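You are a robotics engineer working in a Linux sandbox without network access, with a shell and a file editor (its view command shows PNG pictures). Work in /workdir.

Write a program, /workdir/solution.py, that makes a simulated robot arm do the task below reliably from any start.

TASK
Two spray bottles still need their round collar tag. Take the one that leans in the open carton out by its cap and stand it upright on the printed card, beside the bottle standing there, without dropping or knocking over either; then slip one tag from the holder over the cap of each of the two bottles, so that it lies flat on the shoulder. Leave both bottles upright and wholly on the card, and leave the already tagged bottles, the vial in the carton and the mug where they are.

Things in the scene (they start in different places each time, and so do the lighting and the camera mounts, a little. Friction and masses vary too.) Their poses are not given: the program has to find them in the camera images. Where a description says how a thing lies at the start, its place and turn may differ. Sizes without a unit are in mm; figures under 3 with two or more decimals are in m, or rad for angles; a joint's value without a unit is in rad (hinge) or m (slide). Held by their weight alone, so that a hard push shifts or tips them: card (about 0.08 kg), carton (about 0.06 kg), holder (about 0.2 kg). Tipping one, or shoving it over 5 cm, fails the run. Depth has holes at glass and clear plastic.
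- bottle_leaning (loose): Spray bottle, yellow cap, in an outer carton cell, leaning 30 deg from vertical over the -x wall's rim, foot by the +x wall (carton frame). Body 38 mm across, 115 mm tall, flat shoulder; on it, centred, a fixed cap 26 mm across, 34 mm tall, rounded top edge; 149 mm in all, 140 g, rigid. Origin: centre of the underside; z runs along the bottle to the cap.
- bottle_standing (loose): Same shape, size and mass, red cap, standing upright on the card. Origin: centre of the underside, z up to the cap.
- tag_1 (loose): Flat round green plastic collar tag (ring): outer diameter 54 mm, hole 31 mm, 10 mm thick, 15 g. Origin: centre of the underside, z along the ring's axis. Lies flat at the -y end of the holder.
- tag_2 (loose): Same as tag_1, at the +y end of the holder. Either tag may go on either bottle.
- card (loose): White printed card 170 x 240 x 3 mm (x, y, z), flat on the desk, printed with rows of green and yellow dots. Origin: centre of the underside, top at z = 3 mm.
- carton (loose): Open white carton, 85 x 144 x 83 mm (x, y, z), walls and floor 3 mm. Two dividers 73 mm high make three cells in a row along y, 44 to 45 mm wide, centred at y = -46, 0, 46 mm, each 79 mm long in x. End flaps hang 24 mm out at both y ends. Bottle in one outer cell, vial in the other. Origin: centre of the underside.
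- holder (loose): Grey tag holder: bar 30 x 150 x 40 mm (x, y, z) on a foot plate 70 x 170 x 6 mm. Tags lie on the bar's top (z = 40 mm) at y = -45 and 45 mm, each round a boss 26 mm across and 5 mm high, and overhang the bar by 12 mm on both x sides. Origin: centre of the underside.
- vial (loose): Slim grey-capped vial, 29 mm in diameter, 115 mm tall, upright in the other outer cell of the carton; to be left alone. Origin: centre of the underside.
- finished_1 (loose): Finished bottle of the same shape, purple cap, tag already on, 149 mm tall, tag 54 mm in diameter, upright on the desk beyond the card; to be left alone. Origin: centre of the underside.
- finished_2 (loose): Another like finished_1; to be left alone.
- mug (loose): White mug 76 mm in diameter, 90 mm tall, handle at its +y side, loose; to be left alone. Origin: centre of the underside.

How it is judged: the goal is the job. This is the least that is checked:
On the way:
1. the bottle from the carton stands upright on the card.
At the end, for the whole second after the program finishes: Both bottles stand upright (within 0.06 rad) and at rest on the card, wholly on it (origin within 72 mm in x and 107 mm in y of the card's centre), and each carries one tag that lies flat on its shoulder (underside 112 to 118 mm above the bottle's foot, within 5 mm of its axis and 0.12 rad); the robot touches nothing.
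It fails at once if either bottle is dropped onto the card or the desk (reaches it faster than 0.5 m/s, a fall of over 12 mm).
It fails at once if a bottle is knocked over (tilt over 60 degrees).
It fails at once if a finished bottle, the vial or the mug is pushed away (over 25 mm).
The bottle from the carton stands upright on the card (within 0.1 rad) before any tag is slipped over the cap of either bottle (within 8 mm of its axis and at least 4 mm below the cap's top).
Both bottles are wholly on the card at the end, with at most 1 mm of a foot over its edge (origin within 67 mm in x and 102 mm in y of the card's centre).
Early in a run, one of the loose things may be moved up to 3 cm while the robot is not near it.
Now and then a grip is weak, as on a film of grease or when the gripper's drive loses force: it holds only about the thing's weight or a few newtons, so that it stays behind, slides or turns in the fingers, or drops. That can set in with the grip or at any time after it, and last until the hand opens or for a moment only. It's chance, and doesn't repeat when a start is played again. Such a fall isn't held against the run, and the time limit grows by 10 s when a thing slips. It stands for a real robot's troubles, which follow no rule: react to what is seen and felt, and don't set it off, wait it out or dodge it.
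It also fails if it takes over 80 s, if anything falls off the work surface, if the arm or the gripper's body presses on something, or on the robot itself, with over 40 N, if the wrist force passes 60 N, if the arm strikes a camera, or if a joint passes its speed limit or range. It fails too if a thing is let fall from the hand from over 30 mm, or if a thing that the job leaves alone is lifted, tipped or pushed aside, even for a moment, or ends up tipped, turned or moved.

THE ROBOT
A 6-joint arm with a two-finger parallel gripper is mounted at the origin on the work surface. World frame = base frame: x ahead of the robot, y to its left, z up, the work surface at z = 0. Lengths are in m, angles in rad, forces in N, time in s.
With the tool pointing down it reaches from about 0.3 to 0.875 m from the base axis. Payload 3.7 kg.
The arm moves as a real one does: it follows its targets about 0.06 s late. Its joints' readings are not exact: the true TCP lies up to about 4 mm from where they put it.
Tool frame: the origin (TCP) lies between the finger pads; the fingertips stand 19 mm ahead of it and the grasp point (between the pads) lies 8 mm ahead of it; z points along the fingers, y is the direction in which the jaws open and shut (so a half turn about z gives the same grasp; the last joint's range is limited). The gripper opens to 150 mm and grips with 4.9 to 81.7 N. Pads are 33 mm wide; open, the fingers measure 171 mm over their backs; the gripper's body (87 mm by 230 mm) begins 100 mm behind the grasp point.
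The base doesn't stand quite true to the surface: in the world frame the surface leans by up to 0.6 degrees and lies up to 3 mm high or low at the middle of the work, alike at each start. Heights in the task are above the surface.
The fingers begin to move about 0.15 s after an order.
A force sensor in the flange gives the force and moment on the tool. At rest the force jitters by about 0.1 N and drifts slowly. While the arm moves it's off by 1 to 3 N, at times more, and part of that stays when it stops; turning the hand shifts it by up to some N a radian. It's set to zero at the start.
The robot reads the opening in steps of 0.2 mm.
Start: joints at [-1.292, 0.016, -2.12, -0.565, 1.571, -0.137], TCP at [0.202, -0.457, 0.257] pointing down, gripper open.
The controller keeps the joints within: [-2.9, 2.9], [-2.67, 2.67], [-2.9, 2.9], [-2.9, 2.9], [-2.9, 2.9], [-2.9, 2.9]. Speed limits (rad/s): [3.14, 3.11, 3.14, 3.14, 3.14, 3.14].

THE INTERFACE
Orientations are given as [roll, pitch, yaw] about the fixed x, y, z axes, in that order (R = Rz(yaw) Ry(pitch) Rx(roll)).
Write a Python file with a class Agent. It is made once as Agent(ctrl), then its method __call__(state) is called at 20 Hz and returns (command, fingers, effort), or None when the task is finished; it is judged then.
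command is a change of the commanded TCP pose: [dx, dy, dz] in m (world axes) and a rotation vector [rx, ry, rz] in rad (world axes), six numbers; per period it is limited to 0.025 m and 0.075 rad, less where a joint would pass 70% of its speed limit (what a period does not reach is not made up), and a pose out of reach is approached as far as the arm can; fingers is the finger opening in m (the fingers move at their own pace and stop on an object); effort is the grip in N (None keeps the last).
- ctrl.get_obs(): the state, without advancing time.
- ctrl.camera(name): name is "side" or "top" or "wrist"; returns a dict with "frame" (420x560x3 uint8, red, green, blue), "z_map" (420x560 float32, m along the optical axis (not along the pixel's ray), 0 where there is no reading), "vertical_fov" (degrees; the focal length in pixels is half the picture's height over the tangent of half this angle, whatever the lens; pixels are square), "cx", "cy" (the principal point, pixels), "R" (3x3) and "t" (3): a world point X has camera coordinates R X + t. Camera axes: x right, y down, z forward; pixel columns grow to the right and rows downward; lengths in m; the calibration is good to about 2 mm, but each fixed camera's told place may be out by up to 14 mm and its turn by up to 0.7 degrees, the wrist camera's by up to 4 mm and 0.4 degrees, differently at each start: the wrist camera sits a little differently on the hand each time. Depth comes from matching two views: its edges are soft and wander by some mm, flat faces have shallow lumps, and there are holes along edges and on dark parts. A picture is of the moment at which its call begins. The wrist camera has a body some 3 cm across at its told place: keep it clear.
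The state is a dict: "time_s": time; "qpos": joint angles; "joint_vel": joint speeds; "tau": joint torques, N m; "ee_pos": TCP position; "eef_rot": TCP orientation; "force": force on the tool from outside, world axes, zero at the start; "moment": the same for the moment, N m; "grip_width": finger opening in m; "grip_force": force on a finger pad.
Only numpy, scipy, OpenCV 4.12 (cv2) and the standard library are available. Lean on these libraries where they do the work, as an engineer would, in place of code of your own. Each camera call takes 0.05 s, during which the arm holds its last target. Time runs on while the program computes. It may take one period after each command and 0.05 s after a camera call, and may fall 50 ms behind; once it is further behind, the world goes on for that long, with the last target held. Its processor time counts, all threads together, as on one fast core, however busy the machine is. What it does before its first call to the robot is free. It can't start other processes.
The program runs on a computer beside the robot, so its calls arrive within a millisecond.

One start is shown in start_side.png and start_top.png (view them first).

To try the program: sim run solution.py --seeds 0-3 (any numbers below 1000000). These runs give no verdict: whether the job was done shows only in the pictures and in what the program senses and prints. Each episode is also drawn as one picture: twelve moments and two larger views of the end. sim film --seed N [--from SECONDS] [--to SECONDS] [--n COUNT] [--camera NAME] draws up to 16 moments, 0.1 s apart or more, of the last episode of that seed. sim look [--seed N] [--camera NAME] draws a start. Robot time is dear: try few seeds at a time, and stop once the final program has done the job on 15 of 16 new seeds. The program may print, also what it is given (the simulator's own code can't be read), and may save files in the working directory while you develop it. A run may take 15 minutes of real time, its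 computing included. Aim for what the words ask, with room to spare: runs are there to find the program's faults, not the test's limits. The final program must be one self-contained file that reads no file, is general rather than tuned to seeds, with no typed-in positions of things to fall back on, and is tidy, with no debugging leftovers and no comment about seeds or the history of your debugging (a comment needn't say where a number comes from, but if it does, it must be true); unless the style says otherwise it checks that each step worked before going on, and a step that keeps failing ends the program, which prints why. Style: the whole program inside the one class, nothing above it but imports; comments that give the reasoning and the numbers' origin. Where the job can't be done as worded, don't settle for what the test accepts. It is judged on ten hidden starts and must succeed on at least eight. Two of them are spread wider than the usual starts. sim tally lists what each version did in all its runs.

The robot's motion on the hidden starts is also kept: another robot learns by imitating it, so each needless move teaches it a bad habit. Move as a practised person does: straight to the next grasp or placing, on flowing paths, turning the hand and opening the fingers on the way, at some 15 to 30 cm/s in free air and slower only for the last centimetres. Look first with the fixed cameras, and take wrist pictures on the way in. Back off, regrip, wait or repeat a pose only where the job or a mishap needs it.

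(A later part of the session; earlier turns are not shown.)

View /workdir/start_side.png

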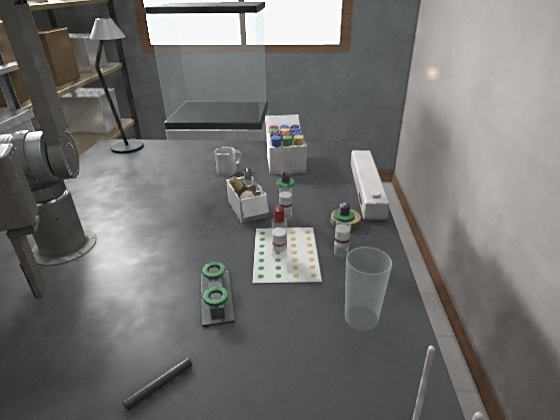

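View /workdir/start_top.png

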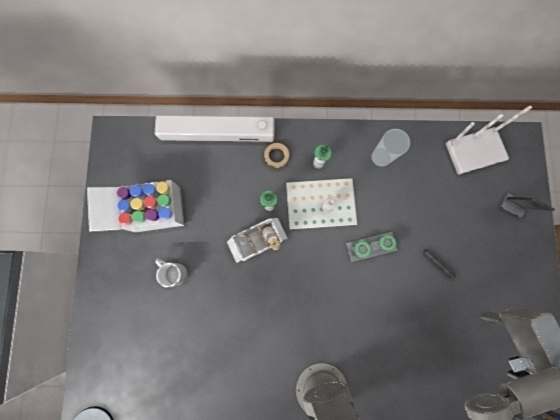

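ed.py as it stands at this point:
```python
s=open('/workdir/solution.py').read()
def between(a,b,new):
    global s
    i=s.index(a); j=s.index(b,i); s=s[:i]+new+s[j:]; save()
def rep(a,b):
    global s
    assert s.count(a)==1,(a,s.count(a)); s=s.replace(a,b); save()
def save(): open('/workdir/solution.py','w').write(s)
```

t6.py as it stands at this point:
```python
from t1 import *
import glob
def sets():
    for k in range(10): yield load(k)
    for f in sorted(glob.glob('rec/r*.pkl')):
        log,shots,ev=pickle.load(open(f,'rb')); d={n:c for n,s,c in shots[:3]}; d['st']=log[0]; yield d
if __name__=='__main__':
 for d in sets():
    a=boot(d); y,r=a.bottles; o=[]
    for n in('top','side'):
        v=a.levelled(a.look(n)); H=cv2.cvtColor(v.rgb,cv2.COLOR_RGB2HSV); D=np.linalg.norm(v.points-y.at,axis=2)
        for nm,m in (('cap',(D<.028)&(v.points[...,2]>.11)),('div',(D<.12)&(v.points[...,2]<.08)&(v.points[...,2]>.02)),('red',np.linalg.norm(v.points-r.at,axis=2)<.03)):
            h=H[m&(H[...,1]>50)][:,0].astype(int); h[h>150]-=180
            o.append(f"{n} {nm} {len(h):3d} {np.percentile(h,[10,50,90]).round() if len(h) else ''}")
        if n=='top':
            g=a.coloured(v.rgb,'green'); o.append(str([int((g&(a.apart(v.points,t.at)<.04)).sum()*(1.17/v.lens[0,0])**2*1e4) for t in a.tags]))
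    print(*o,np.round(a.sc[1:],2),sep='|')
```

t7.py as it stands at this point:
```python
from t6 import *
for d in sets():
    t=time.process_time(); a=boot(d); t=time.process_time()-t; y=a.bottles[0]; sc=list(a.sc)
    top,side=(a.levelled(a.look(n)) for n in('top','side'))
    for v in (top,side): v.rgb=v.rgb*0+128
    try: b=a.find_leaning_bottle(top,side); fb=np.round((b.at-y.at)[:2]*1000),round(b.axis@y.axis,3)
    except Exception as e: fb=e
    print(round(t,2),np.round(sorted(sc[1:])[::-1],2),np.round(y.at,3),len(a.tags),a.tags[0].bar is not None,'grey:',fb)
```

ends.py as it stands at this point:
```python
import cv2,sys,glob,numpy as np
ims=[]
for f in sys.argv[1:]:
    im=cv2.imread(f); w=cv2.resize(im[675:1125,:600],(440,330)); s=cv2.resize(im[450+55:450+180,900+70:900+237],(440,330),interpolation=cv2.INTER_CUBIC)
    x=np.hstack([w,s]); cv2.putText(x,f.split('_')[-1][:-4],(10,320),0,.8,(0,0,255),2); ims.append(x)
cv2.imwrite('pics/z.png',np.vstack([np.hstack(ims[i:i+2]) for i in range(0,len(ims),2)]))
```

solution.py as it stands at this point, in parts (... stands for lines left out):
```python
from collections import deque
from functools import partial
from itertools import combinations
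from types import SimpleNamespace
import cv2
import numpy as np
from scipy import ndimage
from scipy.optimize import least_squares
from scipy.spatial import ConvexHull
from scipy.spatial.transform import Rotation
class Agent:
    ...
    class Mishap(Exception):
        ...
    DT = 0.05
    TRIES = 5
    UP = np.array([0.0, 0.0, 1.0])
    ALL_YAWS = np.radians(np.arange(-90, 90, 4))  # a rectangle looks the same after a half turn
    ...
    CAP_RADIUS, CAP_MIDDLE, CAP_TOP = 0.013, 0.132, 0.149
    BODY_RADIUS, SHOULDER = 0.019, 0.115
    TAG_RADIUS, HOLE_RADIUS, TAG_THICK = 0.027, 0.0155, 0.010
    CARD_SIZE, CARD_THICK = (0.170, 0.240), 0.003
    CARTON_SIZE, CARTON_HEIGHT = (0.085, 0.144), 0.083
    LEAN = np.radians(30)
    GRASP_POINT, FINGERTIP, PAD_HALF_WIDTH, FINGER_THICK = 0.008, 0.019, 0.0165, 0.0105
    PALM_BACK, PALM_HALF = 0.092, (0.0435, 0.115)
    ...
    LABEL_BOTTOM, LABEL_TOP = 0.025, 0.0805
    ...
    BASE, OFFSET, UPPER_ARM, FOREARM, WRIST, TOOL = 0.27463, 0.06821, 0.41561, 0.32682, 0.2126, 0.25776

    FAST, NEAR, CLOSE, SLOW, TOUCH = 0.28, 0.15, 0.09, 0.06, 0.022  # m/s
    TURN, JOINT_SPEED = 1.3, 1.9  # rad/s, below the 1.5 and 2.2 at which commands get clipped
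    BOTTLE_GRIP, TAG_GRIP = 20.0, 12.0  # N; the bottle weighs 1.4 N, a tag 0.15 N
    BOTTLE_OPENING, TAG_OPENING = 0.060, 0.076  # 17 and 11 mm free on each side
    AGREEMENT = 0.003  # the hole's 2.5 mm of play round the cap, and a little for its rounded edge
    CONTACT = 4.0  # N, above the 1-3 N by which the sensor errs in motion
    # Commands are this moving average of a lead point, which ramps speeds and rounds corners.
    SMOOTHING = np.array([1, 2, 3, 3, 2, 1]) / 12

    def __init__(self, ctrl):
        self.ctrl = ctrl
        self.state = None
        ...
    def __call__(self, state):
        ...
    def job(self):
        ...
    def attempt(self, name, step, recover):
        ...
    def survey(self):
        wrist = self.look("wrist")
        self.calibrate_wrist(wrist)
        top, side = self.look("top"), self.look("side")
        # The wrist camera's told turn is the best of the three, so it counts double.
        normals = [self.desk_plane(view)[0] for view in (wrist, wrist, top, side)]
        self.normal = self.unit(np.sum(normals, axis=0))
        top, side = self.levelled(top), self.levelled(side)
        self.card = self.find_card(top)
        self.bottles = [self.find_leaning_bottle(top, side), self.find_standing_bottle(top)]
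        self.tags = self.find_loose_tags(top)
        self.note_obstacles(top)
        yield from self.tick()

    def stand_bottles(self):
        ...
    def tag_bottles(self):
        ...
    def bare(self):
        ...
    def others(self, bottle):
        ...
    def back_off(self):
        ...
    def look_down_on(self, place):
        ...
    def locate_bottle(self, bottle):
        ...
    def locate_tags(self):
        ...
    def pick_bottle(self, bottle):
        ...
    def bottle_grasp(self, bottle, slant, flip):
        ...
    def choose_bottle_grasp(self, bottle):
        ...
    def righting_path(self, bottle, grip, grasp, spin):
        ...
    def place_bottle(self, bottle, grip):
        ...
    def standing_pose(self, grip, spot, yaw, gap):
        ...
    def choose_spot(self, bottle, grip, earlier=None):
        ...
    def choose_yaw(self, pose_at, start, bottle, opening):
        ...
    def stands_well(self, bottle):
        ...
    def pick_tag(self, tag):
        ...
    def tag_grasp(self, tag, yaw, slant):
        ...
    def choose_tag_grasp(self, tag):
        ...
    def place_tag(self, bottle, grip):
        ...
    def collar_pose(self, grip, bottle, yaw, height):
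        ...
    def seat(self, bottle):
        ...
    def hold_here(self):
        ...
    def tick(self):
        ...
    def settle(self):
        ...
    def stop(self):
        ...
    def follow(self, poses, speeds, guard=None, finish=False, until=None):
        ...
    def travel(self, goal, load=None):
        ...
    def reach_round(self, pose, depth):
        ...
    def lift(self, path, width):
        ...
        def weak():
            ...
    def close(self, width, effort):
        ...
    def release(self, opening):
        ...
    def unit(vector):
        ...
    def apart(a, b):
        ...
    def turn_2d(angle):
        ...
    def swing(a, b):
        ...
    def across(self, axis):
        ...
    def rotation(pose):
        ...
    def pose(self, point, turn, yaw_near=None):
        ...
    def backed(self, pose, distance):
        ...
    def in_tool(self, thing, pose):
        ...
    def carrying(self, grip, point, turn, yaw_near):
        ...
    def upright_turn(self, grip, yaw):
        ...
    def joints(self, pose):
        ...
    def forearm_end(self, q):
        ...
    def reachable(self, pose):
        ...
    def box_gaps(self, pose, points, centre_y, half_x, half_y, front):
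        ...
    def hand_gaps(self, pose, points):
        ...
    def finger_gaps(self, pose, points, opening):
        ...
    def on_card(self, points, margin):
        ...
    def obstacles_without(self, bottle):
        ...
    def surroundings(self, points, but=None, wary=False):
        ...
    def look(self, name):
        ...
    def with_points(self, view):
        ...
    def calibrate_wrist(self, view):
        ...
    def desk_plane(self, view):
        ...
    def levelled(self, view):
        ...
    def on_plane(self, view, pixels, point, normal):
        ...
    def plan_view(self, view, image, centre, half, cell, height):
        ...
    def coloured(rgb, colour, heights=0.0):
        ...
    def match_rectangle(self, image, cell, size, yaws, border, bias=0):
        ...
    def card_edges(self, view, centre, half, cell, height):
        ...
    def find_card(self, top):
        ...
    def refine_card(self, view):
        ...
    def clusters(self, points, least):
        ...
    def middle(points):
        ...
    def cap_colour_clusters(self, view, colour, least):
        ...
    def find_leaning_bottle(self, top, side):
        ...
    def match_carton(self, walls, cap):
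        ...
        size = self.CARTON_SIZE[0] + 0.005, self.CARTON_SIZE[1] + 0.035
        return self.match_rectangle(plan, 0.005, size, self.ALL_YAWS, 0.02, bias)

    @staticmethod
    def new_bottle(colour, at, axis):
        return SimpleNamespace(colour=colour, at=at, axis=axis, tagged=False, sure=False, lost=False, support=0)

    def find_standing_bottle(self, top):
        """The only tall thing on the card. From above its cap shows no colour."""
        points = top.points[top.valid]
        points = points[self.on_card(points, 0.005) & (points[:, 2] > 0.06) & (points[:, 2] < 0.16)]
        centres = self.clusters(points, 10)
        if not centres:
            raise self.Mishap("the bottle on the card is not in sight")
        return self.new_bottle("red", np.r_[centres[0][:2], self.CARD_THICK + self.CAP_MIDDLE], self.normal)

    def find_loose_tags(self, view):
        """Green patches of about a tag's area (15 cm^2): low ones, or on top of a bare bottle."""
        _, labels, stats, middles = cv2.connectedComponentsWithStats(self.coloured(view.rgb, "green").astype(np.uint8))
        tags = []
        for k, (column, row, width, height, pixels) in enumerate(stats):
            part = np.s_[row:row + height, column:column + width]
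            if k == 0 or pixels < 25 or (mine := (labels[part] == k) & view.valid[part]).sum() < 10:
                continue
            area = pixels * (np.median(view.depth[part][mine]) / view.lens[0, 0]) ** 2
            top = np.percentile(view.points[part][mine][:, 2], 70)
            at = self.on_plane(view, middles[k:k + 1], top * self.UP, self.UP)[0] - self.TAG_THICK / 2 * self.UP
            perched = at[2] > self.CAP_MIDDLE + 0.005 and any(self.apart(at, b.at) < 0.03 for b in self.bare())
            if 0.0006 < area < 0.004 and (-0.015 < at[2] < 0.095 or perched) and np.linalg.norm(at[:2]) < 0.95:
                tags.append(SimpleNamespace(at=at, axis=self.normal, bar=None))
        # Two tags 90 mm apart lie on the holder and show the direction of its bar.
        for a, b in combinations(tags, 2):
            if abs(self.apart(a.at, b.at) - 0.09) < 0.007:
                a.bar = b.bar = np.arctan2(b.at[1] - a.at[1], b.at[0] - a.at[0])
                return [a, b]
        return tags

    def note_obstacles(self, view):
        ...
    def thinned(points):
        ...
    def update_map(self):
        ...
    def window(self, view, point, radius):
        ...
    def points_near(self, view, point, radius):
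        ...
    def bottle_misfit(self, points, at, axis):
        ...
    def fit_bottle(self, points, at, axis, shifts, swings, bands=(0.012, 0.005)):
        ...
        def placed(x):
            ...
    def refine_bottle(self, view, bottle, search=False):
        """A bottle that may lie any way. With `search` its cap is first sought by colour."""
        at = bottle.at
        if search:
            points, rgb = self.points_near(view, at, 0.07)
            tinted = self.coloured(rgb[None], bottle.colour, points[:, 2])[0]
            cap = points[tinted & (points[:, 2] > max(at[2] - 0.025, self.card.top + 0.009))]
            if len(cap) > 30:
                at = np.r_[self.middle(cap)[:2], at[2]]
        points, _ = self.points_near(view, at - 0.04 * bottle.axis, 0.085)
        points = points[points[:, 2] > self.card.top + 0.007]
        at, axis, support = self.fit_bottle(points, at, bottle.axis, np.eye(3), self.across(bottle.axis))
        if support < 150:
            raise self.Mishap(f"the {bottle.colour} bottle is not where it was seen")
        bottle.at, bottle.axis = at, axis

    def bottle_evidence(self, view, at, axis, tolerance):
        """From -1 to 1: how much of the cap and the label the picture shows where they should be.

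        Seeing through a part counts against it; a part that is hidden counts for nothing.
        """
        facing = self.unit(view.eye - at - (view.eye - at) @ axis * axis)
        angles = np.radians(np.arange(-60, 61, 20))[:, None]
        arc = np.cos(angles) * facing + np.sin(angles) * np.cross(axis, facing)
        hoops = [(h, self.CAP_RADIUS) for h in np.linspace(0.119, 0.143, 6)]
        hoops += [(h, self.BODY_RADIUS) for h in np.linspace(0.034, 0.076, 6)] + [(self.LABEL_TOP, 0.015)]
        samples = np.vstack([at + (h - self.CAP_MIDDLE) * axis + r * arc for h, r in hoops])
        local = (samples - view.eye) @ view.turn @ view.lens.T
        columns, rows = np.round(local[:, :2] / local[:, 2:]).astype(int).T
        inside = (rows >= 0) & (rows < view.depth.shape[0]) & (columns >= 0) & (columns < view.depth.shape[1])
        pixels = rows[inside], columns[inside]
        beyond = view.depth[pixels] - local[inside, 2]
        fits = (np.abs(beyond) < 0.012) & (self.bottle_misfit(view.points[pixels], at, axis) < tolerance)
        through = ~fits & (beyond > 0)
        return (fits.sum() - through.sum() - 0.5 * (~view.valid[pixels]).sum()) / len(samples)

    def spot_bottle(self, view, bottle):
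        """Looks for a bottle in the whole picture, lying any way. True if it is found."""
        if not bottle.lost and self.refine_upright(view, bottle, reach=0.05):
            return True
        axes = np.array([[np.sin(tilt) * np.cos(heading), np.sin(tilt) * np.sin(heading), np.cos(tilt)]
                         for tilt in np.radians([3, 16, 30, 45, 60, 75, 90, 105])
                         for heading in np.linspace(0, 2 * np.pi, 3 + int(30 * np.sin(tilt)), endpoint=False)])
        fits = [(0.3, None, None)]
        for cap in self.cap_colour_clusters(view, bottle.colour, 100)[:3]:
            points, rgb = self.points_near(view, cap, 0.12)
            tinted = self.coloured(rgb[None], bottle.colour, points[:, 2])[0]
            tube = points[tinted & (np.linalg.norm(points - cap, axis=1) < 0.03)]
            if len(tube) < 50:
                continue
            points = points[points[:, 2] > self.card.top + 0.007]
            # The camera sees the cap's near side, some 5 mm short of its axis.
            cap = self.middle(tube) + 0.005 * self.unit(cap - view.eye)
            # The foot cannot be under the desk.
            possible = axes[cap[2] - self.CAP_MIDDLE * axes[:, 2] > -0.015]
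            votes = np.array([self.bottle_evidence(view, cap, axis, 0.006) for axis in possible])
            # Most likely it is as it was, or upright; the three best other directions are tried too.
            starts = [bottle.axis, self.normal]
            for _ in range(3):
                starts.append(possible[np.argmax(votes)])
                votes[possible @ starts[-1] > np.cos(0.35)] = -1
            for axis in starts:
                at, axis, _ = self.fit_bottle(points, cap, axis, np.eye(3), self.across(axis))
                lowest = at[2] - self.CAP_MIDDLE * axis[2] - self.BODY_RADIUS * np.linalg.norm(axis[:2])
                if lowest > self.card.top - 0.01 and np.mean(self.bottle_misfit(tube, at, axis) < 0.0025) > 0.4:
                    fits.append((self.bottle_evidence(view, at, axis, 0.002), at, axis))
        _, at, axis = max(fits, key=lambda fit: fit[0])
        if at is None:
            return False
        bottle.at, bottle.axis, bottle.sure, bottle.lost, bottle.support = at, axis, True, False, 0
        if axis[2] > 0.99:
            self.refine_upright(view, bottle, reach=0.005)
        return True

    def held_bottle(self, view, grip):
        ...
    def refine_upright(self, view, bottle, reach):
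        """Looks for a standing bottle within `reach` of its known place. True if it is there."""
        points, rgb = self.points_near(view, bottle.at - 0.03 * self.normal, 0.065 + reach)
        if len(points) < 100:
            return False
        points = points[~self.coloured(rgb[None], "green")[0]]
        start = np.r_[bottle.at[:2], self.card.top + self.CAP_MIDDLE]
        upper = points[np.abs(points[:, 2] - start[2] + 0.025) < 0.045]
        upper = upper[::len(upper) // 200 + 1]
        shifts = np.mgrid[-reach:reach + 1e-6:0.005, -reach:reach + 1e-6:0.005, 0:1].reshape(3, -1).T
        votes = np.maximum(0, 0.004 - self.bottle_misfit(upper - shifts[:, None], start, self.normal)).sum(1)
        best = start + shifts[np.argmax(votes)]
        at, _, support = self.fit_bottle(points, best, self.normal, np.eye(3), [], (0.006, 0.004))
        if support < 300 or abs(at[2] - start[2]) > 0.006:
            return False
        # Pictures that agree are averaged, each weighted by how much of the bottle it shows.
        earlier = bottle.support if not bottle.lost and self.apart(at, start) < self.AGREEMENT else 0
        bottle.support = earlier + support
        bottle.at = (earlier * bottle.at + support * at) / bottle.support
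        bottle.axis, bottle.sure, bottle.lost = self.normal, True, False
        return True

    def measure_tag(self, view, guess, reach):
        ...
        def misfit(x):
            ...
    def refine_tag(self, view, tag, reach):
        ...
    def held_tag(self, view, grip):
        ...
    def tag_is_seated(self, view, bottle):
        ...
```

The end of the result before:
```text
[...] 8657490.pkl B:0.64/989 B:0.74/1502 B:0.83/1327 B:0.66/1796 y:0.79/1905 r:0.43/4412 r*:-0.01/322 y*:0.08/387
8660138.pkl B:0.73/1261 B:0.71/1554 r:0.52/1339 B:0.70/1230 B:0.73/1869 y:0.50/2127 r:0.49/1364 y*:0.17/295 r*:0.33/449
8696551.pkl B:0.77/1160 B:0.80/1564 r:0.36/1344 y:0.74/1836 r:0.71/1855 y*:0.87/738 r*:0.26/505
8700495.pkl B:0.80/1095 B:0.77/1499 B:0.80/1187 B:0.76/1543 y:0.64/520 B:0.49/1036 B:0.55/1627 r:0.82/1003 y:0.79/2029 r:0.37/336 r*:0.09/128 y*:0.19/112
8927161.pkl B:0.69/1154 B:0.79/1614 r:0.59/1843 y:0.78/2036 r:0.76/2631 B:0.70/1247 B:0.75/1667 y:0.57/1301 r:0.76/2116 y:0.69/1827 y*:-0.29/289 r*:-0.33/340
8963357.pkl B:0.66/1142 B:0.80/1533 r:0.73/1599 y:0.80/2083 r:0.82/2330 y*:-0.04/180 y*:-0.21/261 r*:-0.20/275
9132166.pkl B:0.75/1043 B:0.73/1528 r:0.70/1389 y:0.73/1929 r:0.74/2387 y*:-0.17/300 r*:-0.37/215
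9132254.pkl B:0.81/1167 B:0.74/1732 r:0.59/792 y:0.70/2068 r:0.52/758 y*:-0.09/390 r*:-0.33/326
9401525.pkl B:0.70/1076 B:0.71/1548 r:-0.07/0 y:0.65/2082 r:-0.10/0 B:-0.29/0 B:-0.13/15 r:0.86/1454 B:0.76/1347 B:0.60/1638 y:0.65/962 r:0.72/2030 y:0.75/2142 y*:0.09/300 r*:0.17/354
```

```bash
cd /workdir; cat > p.py <<'E'
from ed import *
between("    def find_standing_bottle(","    def find_loose_tags",'''    def find_standing_bottle(self, top, side):
        """A tall thing on the card. The carton's flap may hang over the card's edge and be one too.

        The red cap in the side picture tells them apart (from above the cap shows no colour);
        if it is hidden, the bottle is the one that lies deepest inside the card.
        """
        points = top.points[top.valid]
        points = points[self.on_card(points, 0.005) & (points[:, 2] > 0.06) & (points[:, 2] < 0.16)]
        places = [cap for cap in self.cap_colour_clusters(side, "red", 8)
                  if cap[2] > self.SHOULDER and self.on_card(cap, 0.01)]
        for inset in np.arange(0.03, -0.001, -0.005):
            places += [place for place in self.clusters(points, 10) if self.on_card(place, -inset)]
        for place in places:
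            mine = points[self.apart(points, place) < 0.035]
            if len(mine) >= 10:
                return self.new_bottle("red", np.r_[self.middle(mine)[:2], self.card.top + self.CAP_MIDDLE], self.normal)
        raise self.Mishap("the bottle on the card is not in sight")

''')
rep('''                return self.new_bottle("red", np.r_[self.middle(mine)[:2], self.card.top + self.CAP_MIDDLE], self.normal)''','''                at = np.r_[self.middle(mine)[:2], self.card.top + self.CAP_MIDDLE]
                return self.new_bottle("red", at, self.normal)''')
rep("self.find_standing_bottle(top)","self.find_standing_bottle(top, side)")
rep("        if support < 150:\n","        if support < 150 or self.bottle_evidence(view, at, axis) < self.EVIDENCE:\n")
rep("def bottle_evidence(self, view, at, axis, tolerance):","def bottle_evidence(self, view, at, axis, tolerance=0.002):")
rep("self.bottle_evidence(view, at, axis, 0.002), at","self.bottle_evidence(view, at, axis), at")
rep("fits = [(0.3, None, None)]","fits = [(self.EVIDENCE, None, None)]")
rep('''        # Pictures that agree are averaged''','''        # A known bottle may be half hidden; a new find must show that it is a bottle at all.
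        known = bottle.sure and not bottle.lost and self.apart(at, start) < 0.015
        if not known and self.bottle_evidence(view, at, self.normal) < self.EVIDENCE:
            return False
        # Pictures that agree are averaged''')
rep("bottle.support if not bottle.lost and self.apart","bottle.support if known and self.apart")
rep("    CONTACT = 4.0","    EVIDENCE = 0.3  # a bottle in plain view scores 0.5 to 0.8, a corner of the carton below 0\n    CONTACT = 4.0")
E
python3 p.py; awk 'length>120' solution.py; cat > t7.py <<'E'
from t6 import *
for d in sets():
    a=boot(d); r=a.bottles[1]
    top,side=(a.levelled(a.look(n)) for n in('top','side'))
    caps=[np.round((c-r.at)*1000) for c in a.cap_colour_clusters(side,'red',8) if a.on_card(c,.01)]
    side.rgb=side.rgb*0+128
    print(np.round(r.at,3),np.round((r.at[:2]-a.card.centre)@a.turn_2d(a.card.yaw)*1000),caps,np.round((a.find_standing_bottle(top,side).at-r.at)*1000))
E
OMP_NUM_THREADS=1 python3 t7.py; sim run solution.py --seeds 214; sim film --seed 208 --from 6 --to 21 --n 16
```

```text
[0.481 0.114 0.135] [24. 16.] [array([ -7.,  -3., -38.])] [0. 0. 0.]
[ 0.471 -0.048  0.135] [ 39. -73.] [array([ 10., -10., -37.])] [0. 0. 0.]
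[0.505 0.096 0.135] [-15.   2.] [array([ -0.,  13., -39.])] [0. 0. 0.]
[ 0.562 -0.098  0.135] [-21.  -0.] [array([ -1.,   3., -37.])] [0. 0. 0.]
[0.532 0.056 0.135] [ 29. -37.] [array([-2.,  2., -9.])] [0. 0. 0.]
[0.614 0.03  0.135] [-26.  64.] [array([ -5.,  -8., -40.])] [0. 0. 0.]
[ 0.455 -0.05   0.135] [ 15. -65.] [array([ 2., 10., -6.])] [-0. -0.  0.]
[0.653 0.021 0.135] [32. 72.] [array([  4.,   5., -36.])] [0. 0. 0.]
[ 0.529 -0.125  0.135] [ 34. -31.] [array([ 1.,  1., -4.])] [0. 0. 0.]
[ 0.555 -0.048  0.135] [-41.  74.] [array([-17.,   3.,  -7.])] [1. 0. 0.]
[ 0.471 -0.048  0.135] [ 39. -73.] [array([ 10.,  -6., -37.])] [0. 0. 0.]
[0.505 0.096 0.135] [-14.   2.] [array([ -1.,  19., -40.])] [0. 0. 0.]
[ 0.562 -0.098  0.135] [-21.  -0.] [array([ -3.,   6., -38.])] [0. 0. 0.]
[ 0.496 -0.106  0.135] [-41. -85.] [array([-1., 16., -0.])] [0. 0. 0.]
[ 0.53  -0.125  0.135] [ 34. -31.] [array([ 2.,  3., -5.])] [0. 0. 0.]
[ 0.538 -0.095  0.135] [ 17. -94.] [array([ 5., -4.,  0.])] [0. 0. 0.]
[ 0.554 -0.047  0.135] [-42.  74.] [array([-19.,   5., -12.])] [ 2. -0.  0.]
[ 0.554 -0.047  0.135] [-42.  74.] [array([-19.,   5., -12.])] [ 2. -0.  0.]
[ 0.53  -0.125  0.135] [ 34. -31.] [array([ 2.,  3., -5.])] [0. 0. 0.]
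[ 0.538 -0.095  0.135] [ 17. -94.] [array([ 5., -4.,  0.])] [0. 0. 0.]
[ 0.496 -0.106  0.135] [-41. -85.] [array([-1., 16., -0.])] [0. 0. 0.]
[0.635 0.065 0.135] [46.  5.] [array([ -6.,  10., -36.])] [0. 0. 0.]
[ 0.538 -0.095  0.135] [ 17. -94.] [array([ 5., -4.,  0.])] [0. 0. 0.]
[ 0.472 -0.017  0.135] [20.  8.] [array([  1.,  -0., -39.])] [0. 0. 0.]
[0.498 0.036 0.135] [-12. -23.] [array([-13., -10., -36.])] [0. 0. 0.]
[0.492 0.007 0.135] [41. -2.] [array([ 3., 14., -1.])] [0. 0. 0.]
seed 214: ran (22.34 s, 0.24 s of it while the program computed)
  peaks (forces smoothed over 0.04 s; joint_speed as a share of its limit): {'wrist_N': 17.39, 'joint_speed': 0.55}
  printed:
    9.6 s: the grip is weak, gripping again
    Both bottles stand on the card with their tags on.
seed 214 drawn, picture: /workdir/pics/film_58_214.png
1 run
picture: /workdir/pics/part_2_208.png
```

```bash
cd /workdir; cat > p.py <<'E'
from ed import *
rep('''        places = [cap for cap in self.cap_colour_clusters(side, "red", 8)
                  if cap[2] > self.SHOULDER and self.on_card(cap, 0.01)]
''','''        red = side.points[side.valid & self.coloured(side.rgb, "red")]
        places = self.clusters(red[self.on_card(red, 0.01) & (np.abs(red[:, 2] - self.CAP_MIDDLE) < 0.03)], 8)
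''')
E
python3 p.py; OMP_NUM_THREADS=1 python3 t7.py | awk '{print $1,$2,$3,$4,$5,$(NF-2),$(NF-1),$NF}' | sort -u
```

View /workdir/pics/part_2_208.png

```text
[ 0.455 -0.05 0.135] [ [-0. -0. 0.]
[ 0.471 -0.048 0.135] [ [0. 0. 0.]
[ 0.472 -0.017 0.135] [20. [0. 0. 0.]
[ 0.496 -0.106 0.135] [-41. [0. 0. 0.]
[ 0.529 -0.125 0.135] [ [0. 0. 0.]
[ 0.53 -0.125 0.135] [ [0. 0. 0.]
[ 0.538 -0.095 0.135] [ [0. 0. 0.]
[ 0.554 -0.048 0.135] [-42. [2. 0. 0.]
[ 0.555 -0.048 0.135] [-40. [1. 0. 0.]
[ 0.562 -0.098 0.135] [-21. [0. 0. 0.]
[0.481 0.114 0.135] [24. 16.] [0. 0. 0.]
[0.492 0.007 0.135] [41. -2.] [0. 0. 0.]
[0.498 0.036 0.135] [-12. -23.] [0. 0. 0.]
[0.505 0.096 0.135] [-15. 2.] 0. -0. 0.]
[0.505 0.096 0.135] [-15. 2.] [0. 0. 0.]
[0.532 0.056 0.135] [ 29. [0. 0. 0.]
[0.614 0.03 0.135] [-26. 64.] [0. 0. 0.]
[0.635 0.065 0.135] [46. 5.] [0. 0. 0.]
[0.653 0.021 0.135] [32. 72.] [0. 0. 0.]
```

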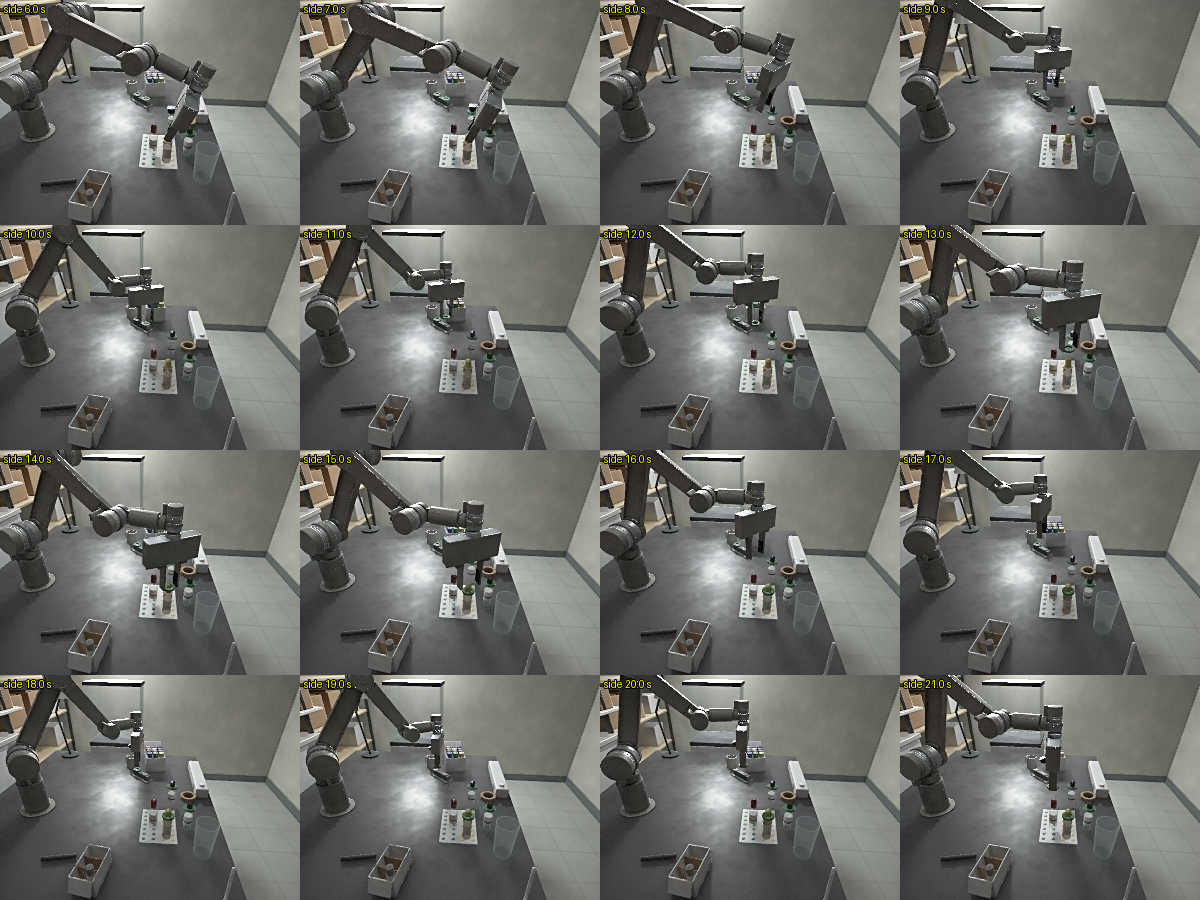

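```bash
cd /workdir; sim run solution.py --seeds 300-307 | grep -v 'drawn\|printed'; python3 ends.py pics/film_*_30[0-7].png
```

View /workdir/pics/z.png

```text
seed 300: ran (21.39 s, 0.29 s of it while the program computed)
  peaks (forces smoothed over 0.04 s; joint_speed as a share of its limit): {'wrist_N': 10.93, 'joint_speed': 0.61}
    Both bottles stand on the card with their tags on.
seed 301: ran (20.86 s, 0.26 s of it while the program computed)
  peaks (forces smoothed over 0.04 s; joint_speed as a share of its limit): {'wrist_N': 12.2, 'joint_speed': 0.59}
    Both bottles stand on the card with their tags on.
seed 302: ran (22.05 s, 0.25 s of it while the program computed)
  peaks (forces smoothed over 0.04 s; joint_speed as a share of its limit): {'wrist_N': 13.26, 'joint_speed': 0.61}
    Both bottles stand on the card with their tags on.
seed 303: ran (20.79 s, 0.29 s of it while the program computed)
  peaks (forces smoothed over 0.04 s; joint_speed as a share of its limit): {'wrist_N': 16.14, 'joint_speed': 0.44}
    Both bottles stand on the card with their tags on.
seed 304: ran (23.97 s, 0.23 s of it while the program computed)
  peaks (forces smoothed over 0.04 s; joint_speed as a share of its limit): {'wrist_N': 9.69, 'joint_speed': 0.44}
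    Both bottles stand on the card with their tags on.
seed 305: ran (21.33 s, 0.23 s of it while the program computed)
  peaks (forces smoothed over 0.04 s; joint_speed as a share of its limit): {'wrist_N': 12.24, 'joint_speed': 0.61}
    Both bottles stand on the card with their tags on.
seed 306: ran (24.13 s, 0.23 s of it while the program computed)
  peaks (forces smoothed over 0.04 s; joint_speed as a share of its limit): {'wrist_N': 13.56, 'joint_speed': 0.61}
    3.0 s: the grip is weak, gripping again
    Both bottles stand on the card with their tags on.
seed 307: ran (20.96 s, 0.26 s of it while the program computed)
  peaks (forces smoothed over 0.04 s; joint_speed as a share of its limit): {'wrist_N': 9.59, 'joint_speed': 0.48}
    Both bottles stand on the card with their tags on.
8 run
```

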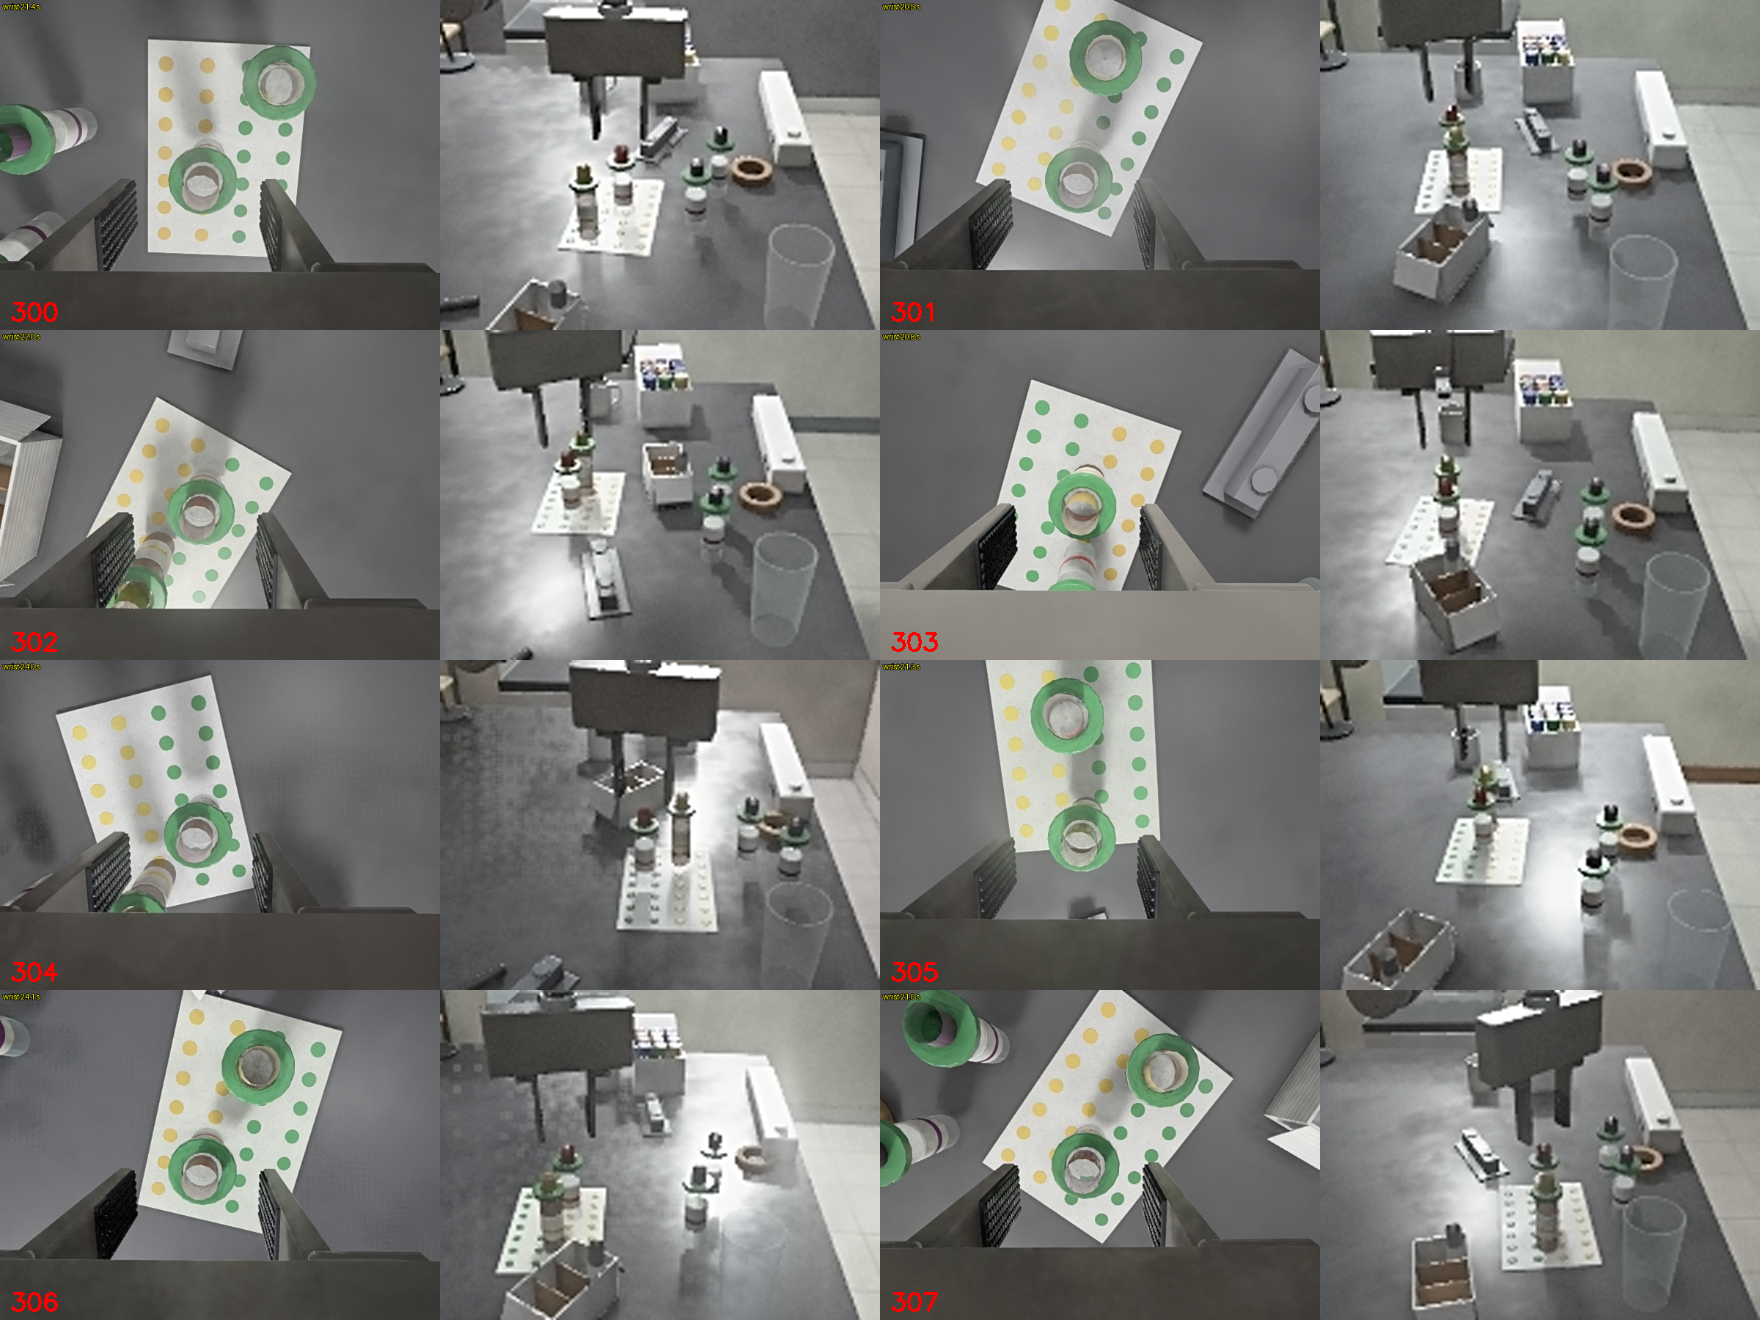

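```bash
cd /workdir; sim run solution.py --seeds 308-315 | grep -v 'drawn\|printed'; python3 ends.py pics/film_*_30[89].png pics/film_*_31[0-5].png; sim tally | tail -1; grep -n -i 'seed\|debug\|pickle\|open(' solution.py
```

View /workdir/pics/z.png

```text
seed 308: ran (22.92 s, 0.32 s of it while the program computed)
  peaks (forces smoothed over 0.04 s; joint_speed as a share of its limit): {'wrist_N': 10.59, 'joint_speed': 0.62}
    Both bottles stand on the card with their tags on.
seed 309: ran (23.17 s, 0.32 s of it while the program computed)
  peaks (forces smoothed over 0.04 s; joint_speed as a share of its limit): {'wrist_N': 11.42, 'joint_speed': 0.59}
    Both bottles stand on the card with their tags on.
seed 310: ran (22.17 s, 0.27 s of it while the program computed)
  peaks (forces smoothed over 0.04 s; joint_speed as a share of its limit): {'wrist_N': 12.84, 'joint_speed': 0.62}
    Both bottles stand on the card with their tags on.
seed 311: ran (23.52 s, 0.32 s of it while the program computed)
  peaks (forces smoothed over 0.04 s; joint_speed as a share of its limit): {'wrist_N': 8.03, 'joint_speed': 0.6}
    Both bottles stand on the card with their tags on.
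seed 312: ran (22.72 s, 0.22 s of it while the program computed)
  peaks (forces smoothed over 0.04 s; joint_speed as a share of its limit): {'wrist_N': 14.17, 'joint_speed': 0.61}
    3.5 s: the grip is weak, gripping again
    Both bottles stand on the card with their tags on.
seed 313: ran (20.95 s, 0.25 s of it while the program computed)
  peaks (forces smoothed over 0.04 s; joint_speed as a share of its limit): {'wrist_N': 12.05, 'joint_speed': 0.5}
    Both bottles stand on the card with their tags on.
seed 314: ran (24.37 s, 0.27 s of it while the program computed)
  peaks (forces smoothed over 0.04 s; joint_speed as a share of its limit): {'wrist_N': 10.56, 'joint_speed': 0.52}
    Both bottles stand on the card with their tags on.
seed 315: ran (22.82 s, 0.22 s of it while the program computed)
  peaks (forces smoothed over 0.04 s; joint_speed as a share of its limit): {'wrist_N': 12.91, 'joint_speed': 0.59}
    Both bottles stand on the card with their tags on.
8 run
version 16, solution.py as it stands: 16 runs, on seeds 300-315; peak wrist force 16 N, highest fall 0 mm, largest shift of a thing to be left alone 1 mm
```

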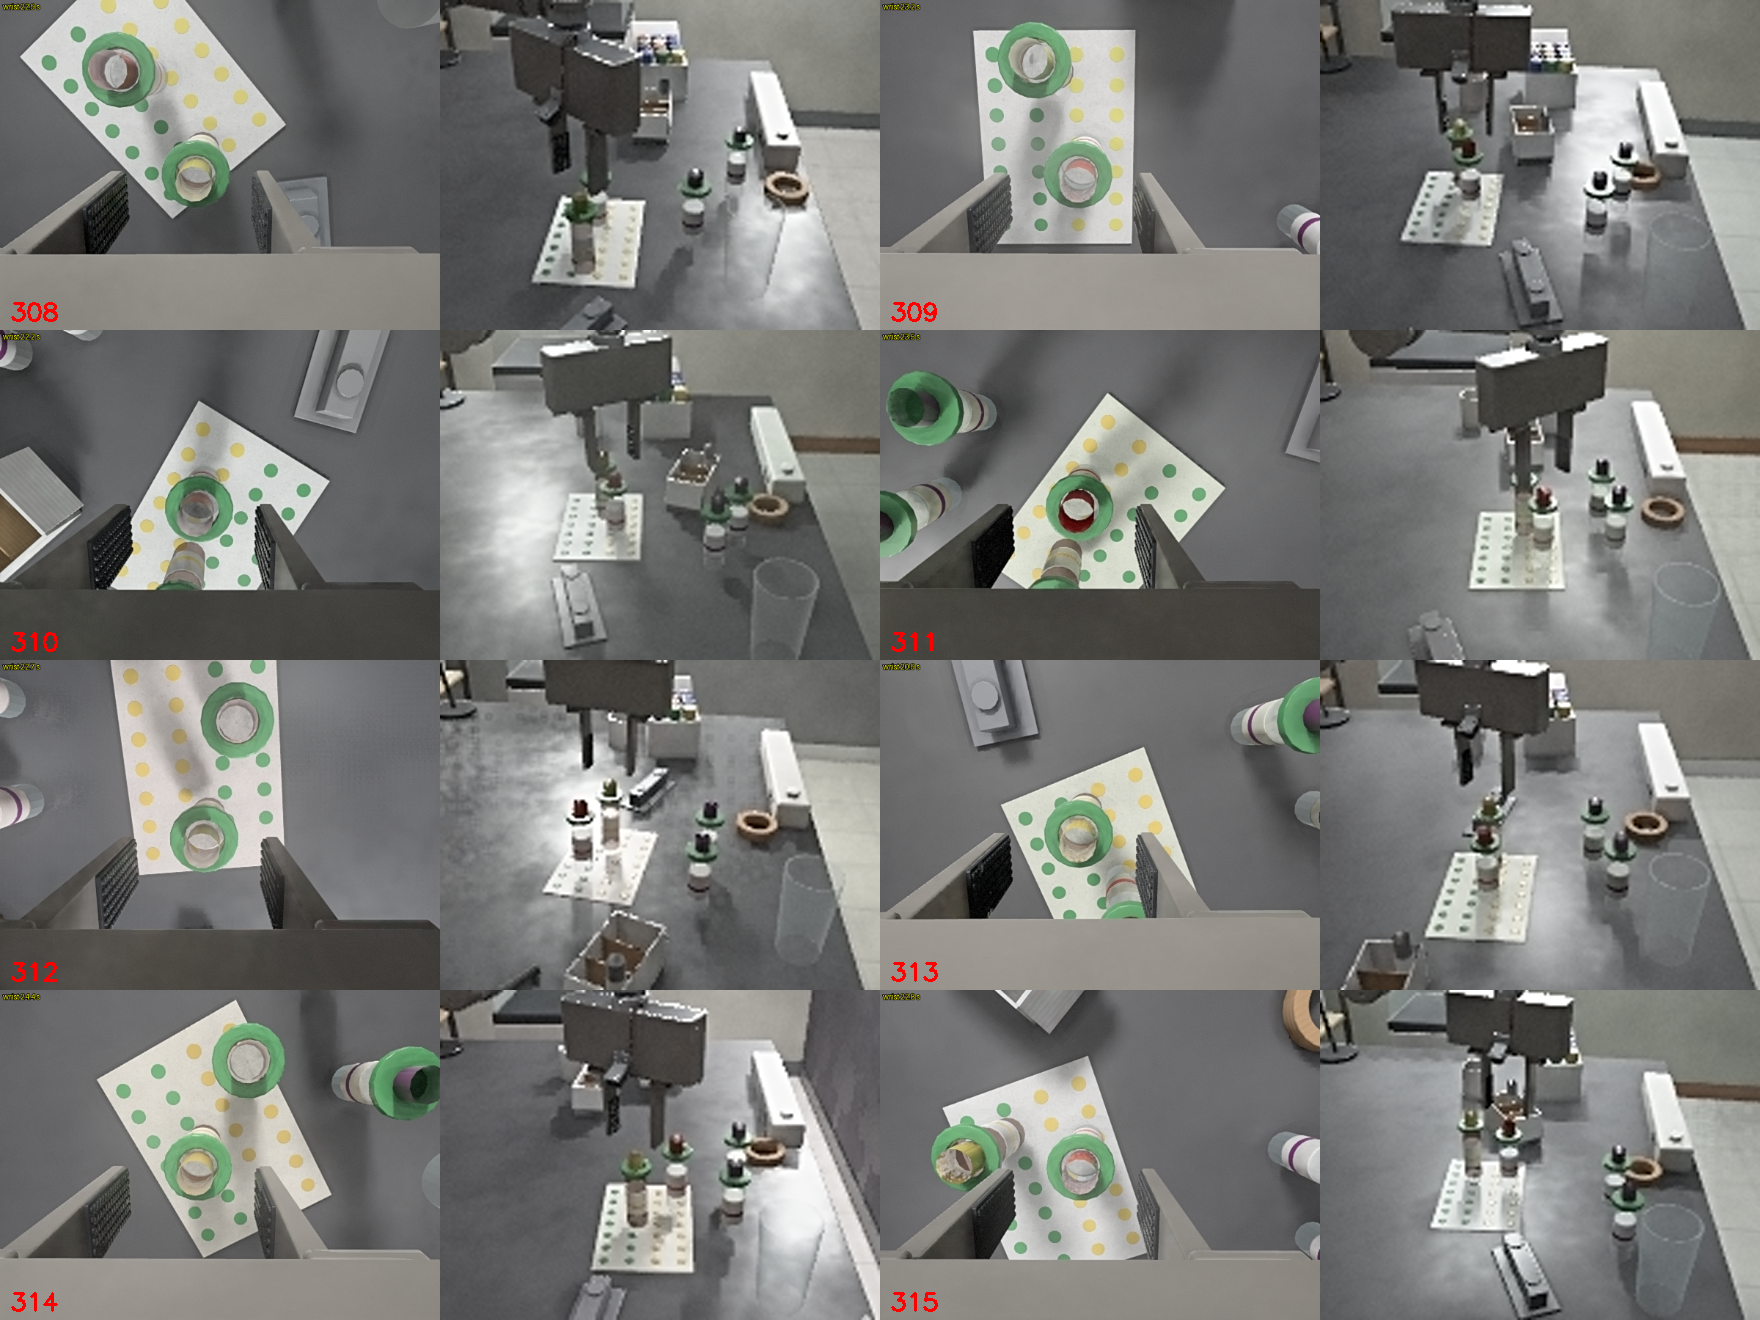

